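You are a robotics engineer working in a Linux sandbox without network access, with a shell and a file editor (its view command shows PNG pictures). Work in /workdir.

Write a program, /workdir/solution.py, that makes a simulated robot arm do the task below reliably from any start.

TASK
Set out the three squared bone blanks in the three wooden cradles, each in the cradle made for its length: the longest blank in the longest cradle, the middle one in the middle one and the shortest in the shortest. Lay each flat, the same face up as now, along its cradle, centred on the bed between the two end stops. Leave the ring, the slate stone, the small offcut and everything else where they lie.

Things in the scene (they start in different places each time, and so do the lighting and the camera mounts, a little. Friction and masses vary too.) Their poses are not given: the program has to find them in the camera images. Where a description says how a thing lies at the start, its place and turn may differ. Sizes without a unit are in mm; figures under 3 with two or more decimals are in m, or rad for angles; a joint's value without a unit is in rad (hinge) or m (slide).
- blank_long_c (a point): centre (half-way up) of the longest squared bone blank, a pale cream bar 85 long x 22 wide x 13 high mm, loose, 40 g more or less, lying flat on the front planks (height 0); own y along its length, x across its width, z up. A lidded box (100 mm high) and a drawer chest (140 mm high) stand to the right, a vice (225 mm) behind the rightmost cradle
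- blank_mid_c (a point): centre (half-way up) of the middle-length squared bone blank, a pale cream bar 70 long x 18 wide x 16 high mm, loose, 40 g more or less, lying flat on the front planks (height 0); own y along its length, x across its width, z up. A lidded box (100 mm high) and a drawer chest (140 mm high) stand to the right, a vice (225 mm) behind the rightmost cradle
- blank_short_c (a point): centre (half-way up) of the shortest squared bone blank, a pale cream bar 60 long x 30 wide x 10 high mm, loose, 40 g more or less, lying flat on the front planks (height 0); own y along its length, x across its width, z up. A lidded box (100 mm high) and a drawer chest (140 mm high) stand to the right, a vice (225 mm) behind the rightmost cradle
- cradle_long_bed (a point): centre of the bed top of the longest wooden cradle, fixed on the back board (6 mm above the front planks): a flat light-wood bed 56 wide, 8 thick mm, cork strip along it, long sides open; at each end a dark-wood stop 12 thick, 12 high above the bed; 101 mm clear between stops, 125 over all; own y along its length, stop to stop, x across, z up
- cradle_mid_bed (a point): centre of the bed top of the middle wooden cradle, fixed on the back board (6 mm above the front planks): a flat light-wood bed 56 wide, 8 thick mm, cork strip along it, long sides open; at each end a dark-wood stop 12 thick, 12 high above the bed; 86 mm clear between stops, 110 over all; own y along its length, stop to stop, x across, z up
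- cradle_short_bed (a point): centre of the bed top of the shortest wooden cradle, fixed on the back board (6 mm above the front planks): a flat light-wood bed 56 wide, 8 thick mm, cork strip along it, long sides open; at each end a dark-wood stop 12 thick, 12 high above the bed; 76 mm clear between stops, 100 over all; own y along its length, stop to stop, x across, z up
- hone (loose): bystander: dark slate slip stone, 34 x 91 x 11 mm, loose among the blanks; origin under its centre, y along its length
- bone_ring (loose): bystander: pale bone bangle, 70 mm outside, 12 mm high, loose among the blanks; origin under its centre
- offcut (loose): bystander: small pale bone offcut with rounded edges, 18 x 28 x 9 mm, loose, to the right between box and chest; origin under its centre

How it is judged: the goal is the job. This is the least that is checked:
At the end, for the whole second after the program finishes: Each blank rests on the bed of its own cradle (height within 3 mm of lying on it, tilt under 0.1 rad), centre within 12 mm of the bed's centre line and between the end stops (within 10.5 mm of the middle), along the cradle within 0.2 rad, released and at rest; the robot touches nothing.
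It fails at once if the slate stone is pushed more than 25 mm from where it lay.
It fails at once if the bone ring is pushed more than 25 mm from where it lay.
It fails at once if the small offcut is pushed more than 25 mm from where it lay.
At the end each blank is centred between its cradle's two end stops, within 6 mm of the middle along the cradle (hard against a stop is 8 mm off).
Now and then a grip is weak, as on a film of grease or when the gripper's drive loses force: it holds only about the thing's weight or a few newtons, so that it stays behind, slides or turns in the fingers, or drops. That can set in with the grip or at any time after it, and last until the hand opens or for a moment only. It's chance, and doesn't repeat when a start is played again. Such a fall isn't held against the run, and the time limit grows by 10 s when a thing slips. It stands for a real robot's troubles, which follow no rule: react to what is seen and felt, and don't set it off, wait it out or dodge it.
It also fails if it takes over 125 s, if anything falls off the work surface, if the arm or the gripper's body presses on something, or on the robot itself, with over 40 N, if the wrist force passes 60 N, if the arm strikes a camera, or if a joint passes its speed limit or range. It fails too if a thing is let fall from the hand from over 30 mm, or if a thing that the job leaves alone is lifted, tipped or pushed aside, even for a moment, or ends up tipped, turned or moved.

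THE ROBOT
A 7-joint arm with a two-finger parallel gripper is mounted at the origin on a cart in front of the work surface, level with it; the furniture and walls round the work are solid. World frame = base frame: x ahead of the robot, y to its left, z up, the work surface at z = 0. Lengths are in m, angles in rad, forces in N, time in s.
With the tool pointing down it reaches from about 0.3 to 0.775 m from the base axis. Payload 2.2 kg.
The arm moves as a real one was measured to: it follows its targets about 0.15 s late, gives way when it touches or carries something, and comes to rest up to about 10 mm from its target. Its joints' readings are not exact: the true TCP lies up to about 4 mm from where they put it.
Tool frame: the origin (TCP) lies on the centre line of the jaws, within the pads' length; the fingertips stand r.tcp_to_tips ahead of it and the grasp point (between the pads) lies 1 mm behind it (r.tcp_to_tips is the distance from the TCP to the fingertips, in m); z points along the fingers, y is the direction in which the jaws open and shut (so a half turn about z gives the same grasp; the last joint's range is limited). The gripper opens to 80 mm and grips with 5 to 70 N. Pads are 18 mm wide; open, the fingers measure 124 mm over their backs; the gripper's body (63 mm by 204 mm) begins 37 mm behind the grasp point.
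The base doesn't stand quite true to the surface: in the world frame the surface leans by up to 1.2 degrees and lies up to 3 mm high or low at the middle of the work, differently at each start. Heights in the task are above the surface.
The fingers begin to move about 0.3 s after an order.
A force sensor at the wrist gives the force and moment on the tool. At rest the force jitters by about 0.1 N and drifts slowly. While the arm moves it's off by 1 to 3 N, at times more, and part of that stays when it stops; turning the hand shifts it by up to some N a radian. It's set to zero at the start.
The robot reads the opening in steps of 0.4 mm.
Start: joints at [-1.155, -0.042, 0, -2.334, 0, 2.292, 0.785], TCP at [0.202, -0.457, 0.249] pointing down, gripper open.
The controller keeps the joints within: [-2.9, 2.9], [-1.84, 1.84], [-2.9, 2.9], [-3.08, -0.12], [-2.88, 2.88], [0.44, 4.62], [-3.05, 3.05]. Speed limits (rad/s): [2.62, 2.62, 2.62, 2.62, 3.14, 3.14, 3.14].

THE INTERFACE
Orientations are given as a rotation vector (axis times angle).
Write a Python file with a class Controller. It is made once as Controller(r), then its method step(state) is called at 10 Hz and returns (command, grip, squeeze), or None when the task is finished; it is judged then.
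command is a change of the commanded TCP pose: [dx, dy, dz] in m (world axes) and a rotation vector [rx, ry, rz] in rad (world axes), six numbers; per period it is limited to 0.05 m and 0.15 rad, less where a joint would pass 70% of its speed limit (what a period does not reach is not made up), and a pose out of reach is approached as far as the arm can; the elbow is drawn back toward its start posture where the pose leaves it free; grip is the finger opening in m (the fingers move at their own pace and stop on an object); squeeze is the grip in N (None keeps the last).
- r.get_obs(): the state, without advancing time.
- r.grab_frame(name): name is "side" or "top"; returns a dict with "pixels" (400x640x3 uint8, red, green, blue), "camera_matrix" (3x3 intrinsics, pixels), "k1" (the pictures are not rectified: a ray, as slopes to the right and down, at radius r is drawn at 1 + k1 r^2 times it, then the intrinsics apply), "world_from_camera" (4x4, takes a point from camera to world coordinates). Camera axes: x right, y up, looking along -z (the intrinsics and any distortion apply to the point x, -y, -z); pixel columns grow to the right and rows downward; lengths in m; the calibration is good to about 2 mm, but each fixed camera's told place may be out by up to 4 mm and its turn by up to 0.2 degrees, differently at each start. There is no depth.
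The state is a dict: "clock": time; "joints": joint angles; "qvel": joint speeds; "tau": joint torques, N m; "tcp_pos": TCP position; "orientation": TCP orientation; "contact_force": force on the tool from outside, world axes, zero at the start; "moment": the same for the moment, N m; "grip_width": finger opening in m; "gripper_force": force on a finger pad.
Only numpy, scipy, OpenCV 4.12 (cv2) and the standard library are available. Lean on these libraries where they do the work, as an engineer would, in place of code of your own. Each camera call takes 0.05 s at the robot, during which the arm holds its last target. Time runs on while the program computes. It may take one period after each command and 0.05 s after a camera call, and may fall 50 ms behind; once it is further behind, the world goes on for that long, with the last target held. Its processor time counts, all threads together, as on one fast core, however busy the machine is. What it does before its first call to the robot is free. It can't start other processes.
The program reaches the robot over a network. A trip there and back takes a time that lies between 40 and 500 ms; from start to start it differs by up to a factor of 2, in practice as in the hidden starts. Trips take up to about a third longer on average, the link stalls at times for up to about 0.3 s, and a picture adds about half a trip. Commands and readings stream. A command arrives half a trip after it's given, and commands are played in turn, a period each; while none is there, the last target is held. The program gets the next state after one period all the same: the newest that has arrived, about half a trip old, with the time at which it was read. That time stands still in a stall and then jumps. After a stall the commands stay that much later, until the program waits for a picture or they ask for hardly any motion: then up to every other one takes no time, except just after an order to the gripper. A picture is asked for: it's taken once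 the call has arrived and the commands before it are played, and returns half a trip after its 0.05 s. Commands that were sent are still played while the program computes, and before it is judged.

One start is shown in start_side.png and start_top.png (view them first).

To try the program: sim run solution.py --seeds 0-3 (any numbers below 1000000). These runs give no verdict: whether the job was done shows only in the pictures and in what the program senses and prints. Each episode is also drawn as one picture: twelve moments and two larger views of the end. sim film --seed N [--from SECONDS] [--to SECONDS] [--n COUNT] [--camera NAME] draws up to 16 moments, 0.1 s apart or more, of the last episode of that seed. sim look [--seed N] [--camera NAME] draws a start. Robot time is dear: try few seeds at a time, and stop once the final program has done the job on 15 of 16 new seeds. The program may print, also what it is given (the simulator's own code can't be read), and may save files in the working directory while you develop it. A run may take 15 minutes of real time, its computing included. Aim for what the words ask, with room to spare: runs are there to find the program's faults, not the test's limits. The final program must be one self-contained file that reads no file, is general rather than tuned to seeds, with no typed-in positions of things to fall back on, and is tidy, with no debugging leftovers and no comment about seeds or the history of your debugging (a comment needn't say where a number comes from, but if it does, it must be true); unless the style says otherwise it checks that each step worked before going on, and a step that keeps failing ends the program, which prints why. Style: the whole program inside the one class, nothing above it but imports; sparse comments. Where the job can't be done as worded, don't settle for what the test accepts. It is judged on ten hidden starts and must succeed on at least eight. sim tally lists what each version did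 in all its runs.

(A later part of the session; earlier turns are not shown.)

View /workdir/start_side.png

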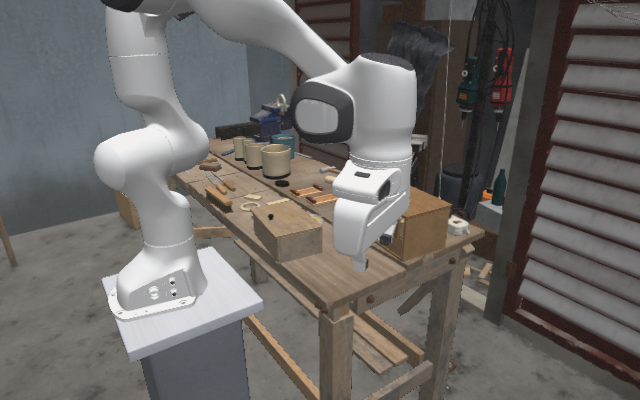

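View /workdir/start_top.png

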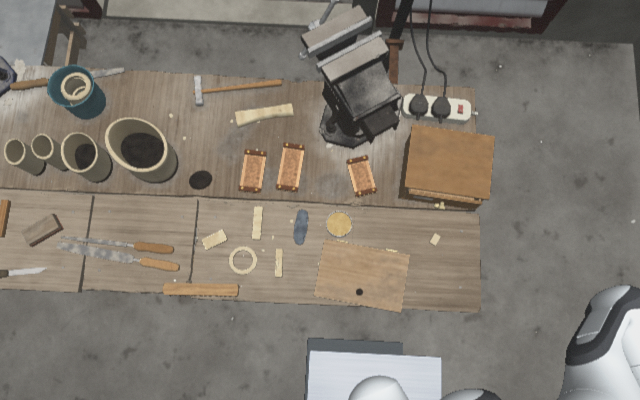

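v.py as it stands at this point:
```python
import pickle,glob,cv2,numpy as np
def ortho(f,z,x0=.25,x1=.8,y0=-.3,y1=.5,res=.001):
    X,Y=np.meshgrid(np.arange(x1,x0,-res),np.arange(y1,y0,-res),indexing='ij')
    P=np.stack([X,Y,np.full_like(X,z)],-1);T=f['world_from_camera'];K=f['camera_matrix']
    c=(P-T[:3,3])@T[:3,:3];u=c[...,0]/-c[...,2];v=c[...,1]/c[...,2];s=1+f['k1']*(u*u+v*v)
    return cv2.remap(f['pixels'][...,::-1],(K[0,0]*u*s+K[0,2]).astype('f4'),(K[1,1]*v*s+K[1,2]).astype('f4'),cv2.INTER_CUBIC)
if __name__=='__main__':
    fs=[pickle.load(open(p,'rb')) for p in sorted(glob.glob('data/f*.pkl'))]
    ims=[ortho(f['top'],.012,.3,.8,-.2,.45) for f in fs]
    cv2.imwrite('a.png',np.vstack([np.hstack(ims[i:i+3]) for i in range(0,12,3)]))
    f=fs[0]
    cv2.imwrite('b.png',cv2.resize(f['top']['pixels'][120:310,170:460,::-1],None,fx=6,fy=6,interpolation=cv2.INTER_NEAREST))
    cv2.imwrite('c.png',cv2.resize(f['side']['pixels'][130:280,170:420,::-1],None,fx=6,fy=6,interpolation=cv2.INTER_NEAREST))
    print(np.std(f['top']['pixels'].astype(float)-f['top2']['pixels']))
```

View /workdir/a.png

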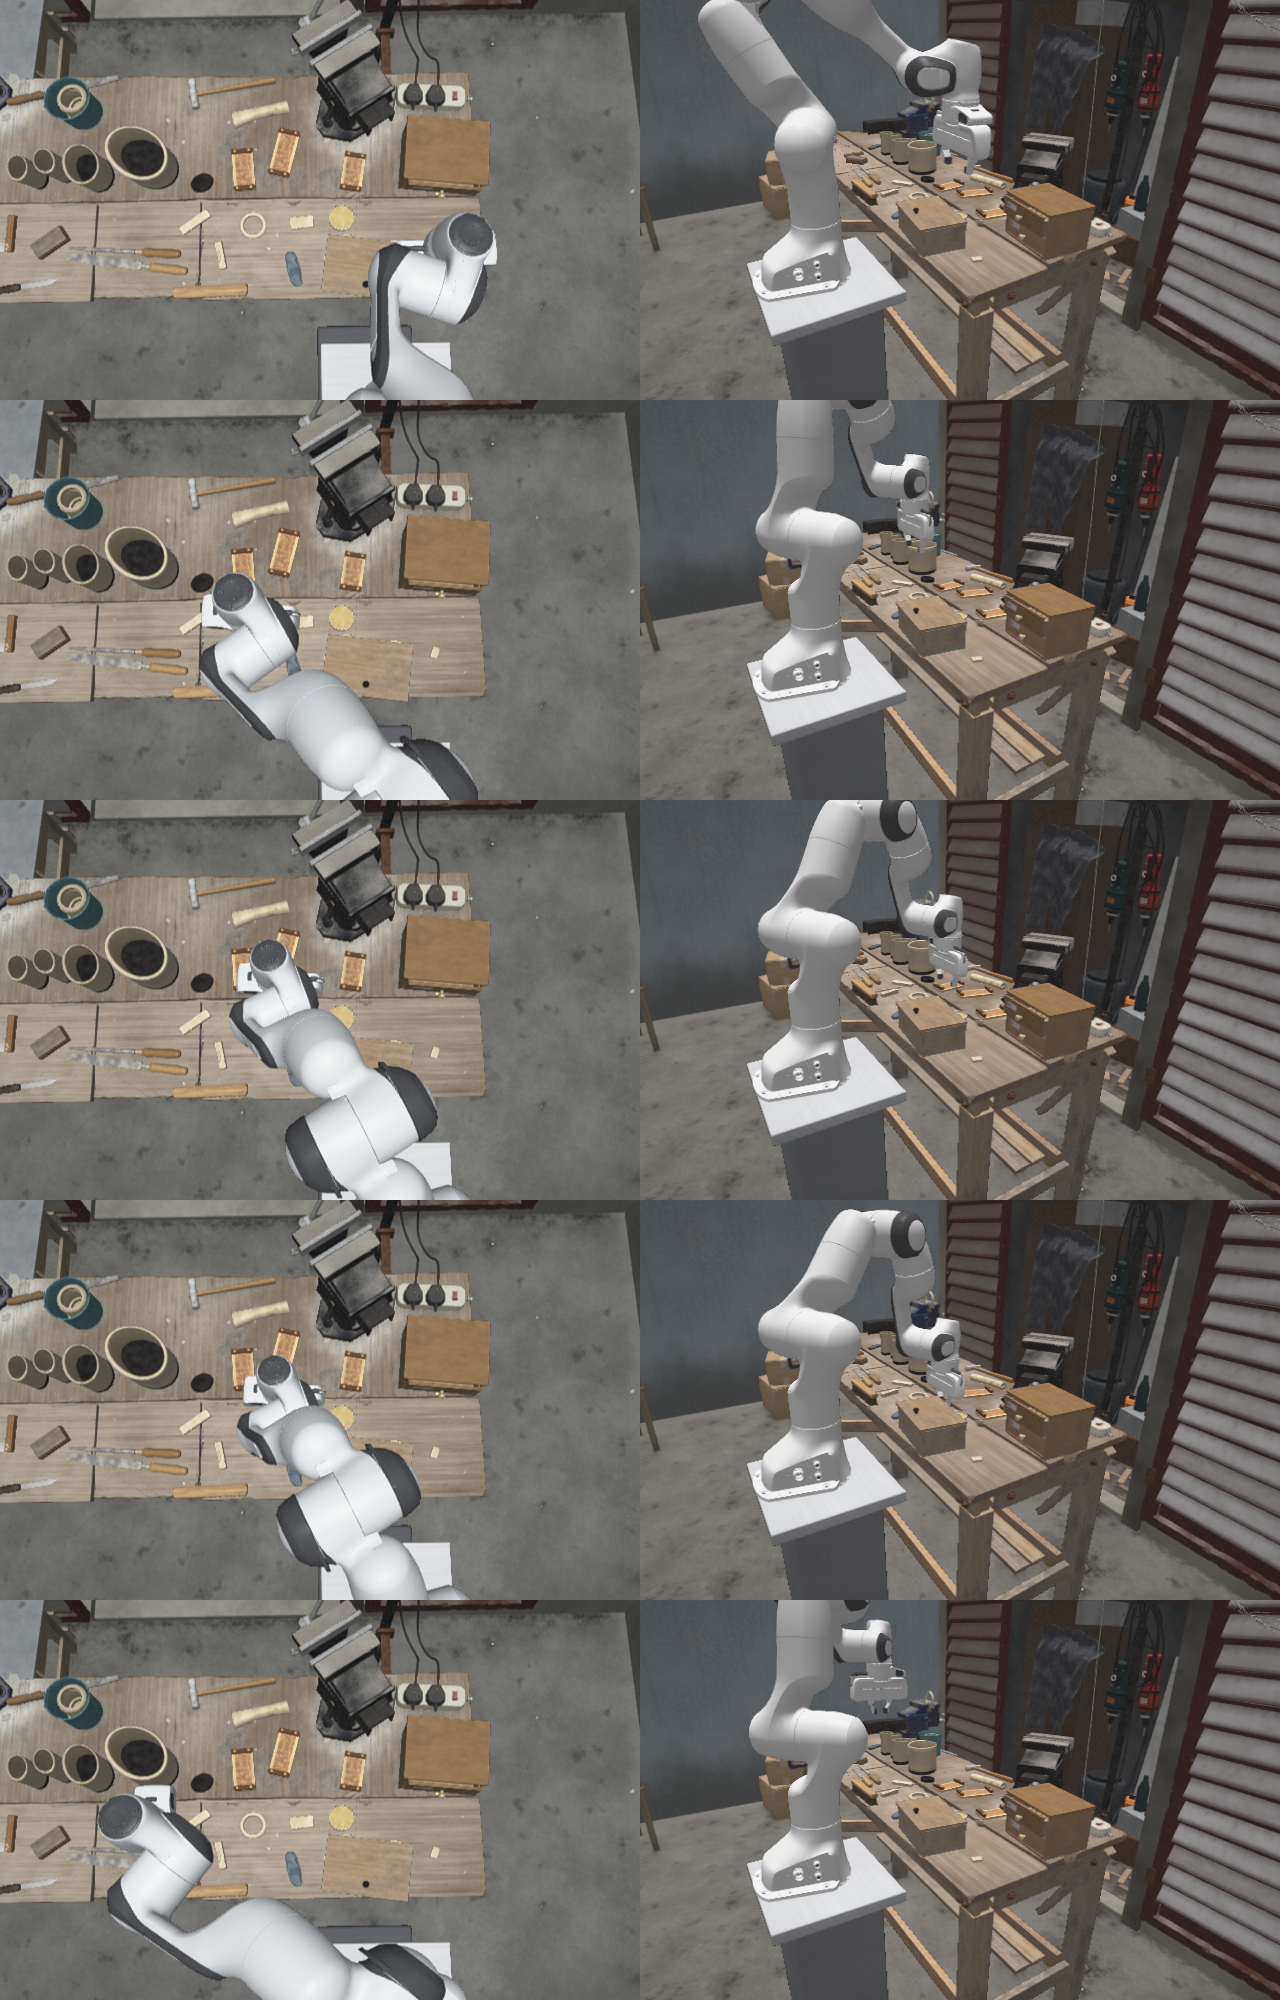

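```bash
cd /workdir; cat > v2.py <<'E'
from v import *
log,fr=pickle.load(open(glob.glob('logs/e*.pkl')[0],'rb'))
f=fr['a']['side']; im=cv2.resize(f['pixels'][110:280,190:480,::-1],None,fx=6,fy=6,interpolation=cv2.INTER_CUBIC); cv2.imwrite('c.png',im)
fs=[pickle.load(open(p,'rb')) for p in sorted(glob.glob('data/f*.pkl'))]
rows=[]
for i in (1,5,8):
    o=ortho(fs[i]['top'],.012,.22,.8,-.15,.65,.00125); l=cv2.cvtColor(cv2.GaussianBlur(o,(0,0),1),cv2.COLOR_BGR2LAB).astype(float)
    g=lambda a:cv2.applyColorMap(np.clip(a,0,255).astype('u1'),cv2.COLORMAP_TURBO)
    b=cv2.GaussianBlur(o,(0,0),1).astype(float)+1
    rows.append(np.hstack([o,g(l[...,0]),g(np.log(b[...,2]/b[...,0])*300)]))
    rows.append(np.hstack([g(np.log(b[...,2]/b[...,1])*600),g(b[...,1]),g((l[...,2]-128)*6)])) if i==8 else 0
cv2.imwrite('a.png',np.vstack(rows))
E
python3 v2.py
```

View /workdir/a.png

View /workdir/c.png

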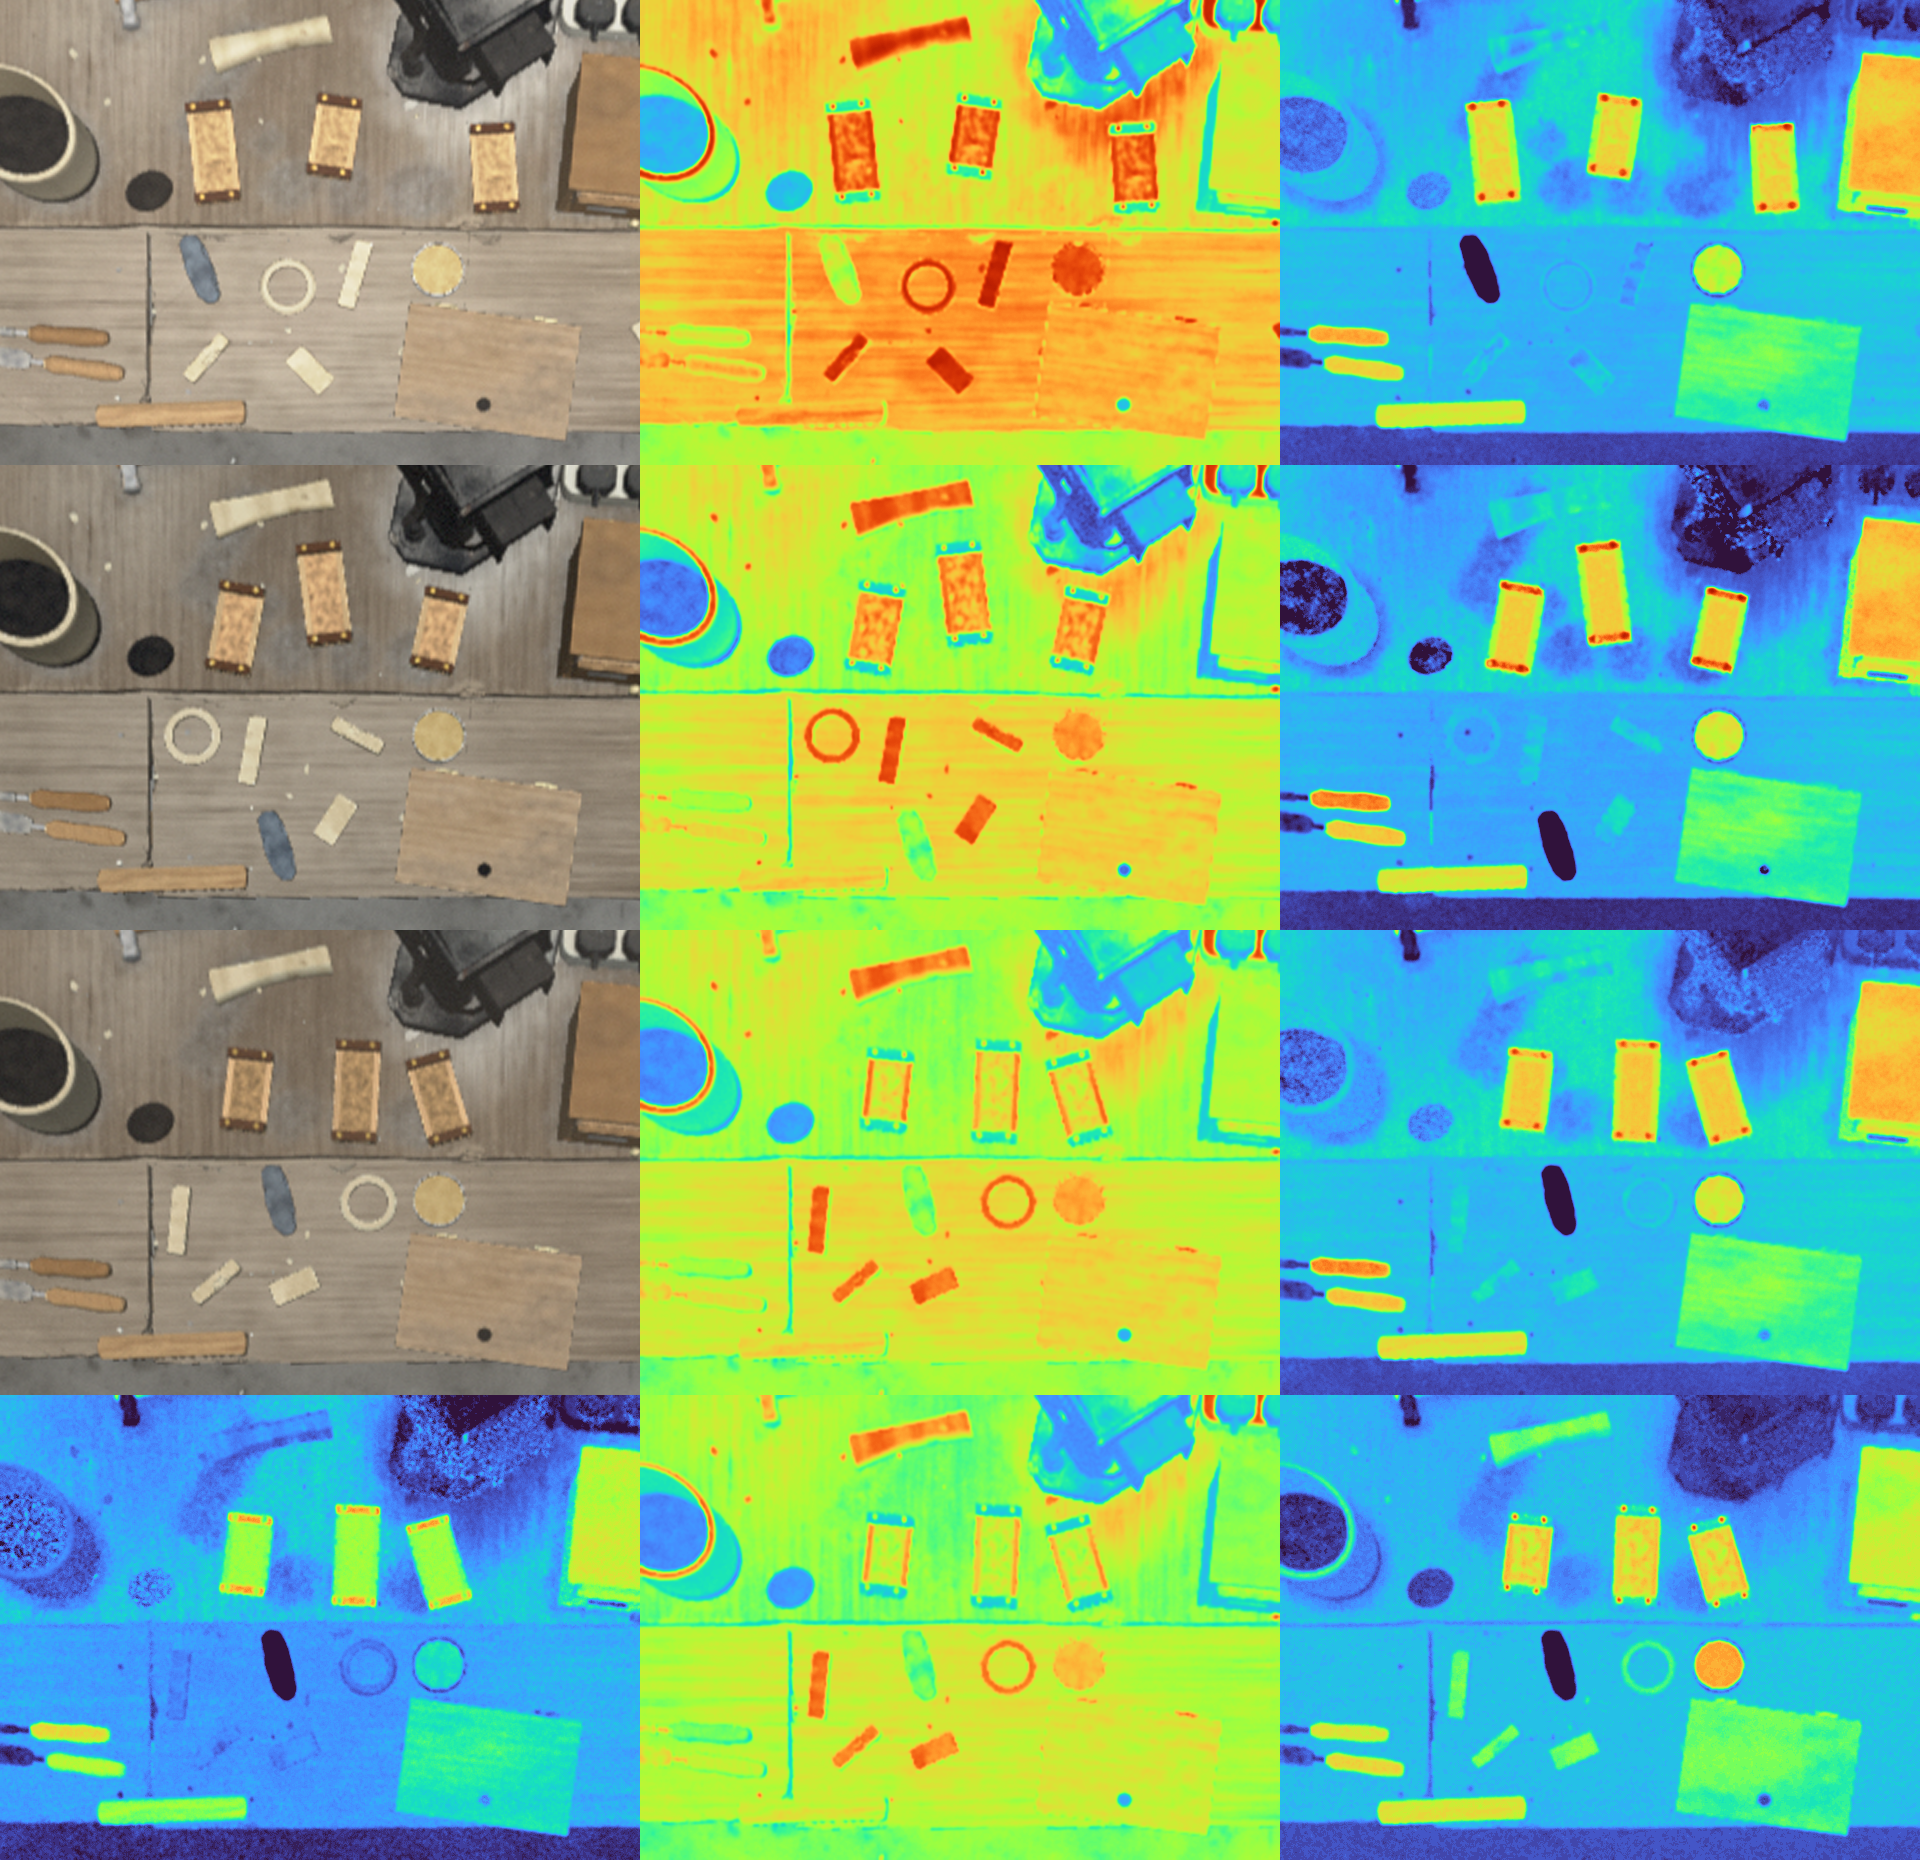

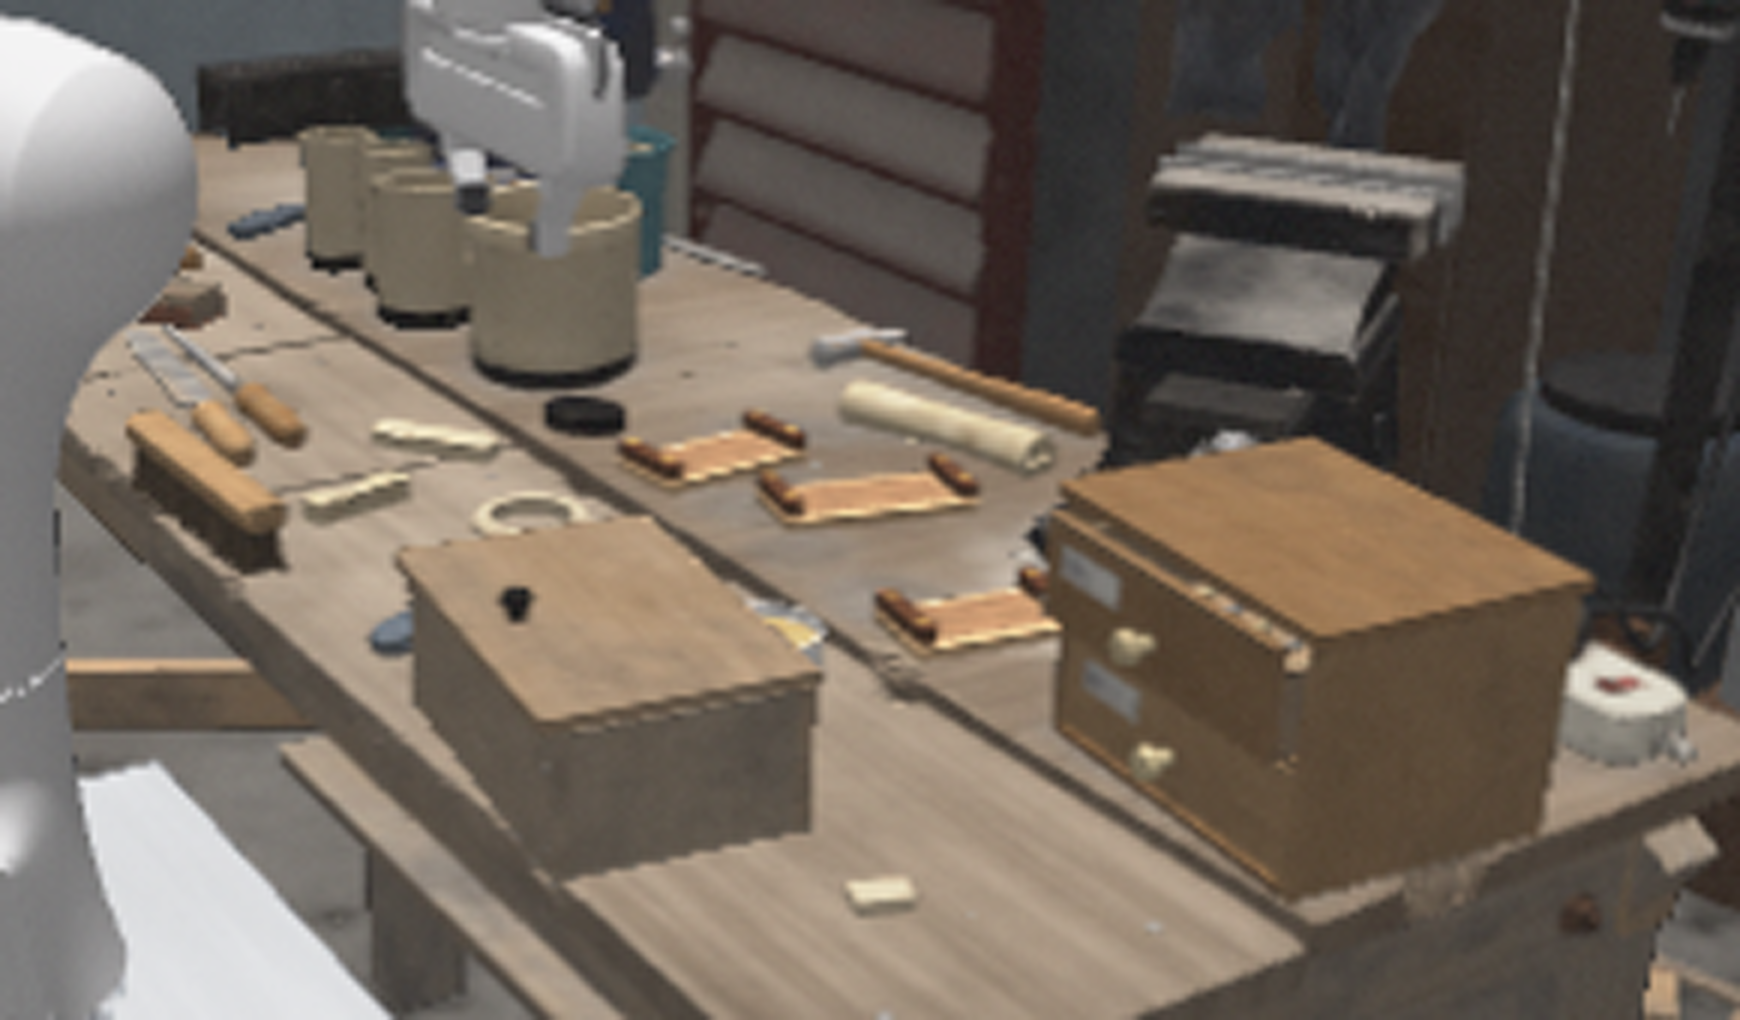

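```bash
cd /workdir; cat > v3.py <<'E'
from v import *
log,fr=pickle.load(open(glob.glob('logs/e*.pkl')[0],'rb'))
f=fr['start']['top']; im=cv2.resize(f['pixels'][0:320,160:500,::-1],None,fx=5,fy=5,interpolation=cv2.INTER_CUBIC); cv2.imwrite('b.png',(255*(im/255.)**.6).astype('u1'))
E
python3 v3.py
```

View /workdir/b.png

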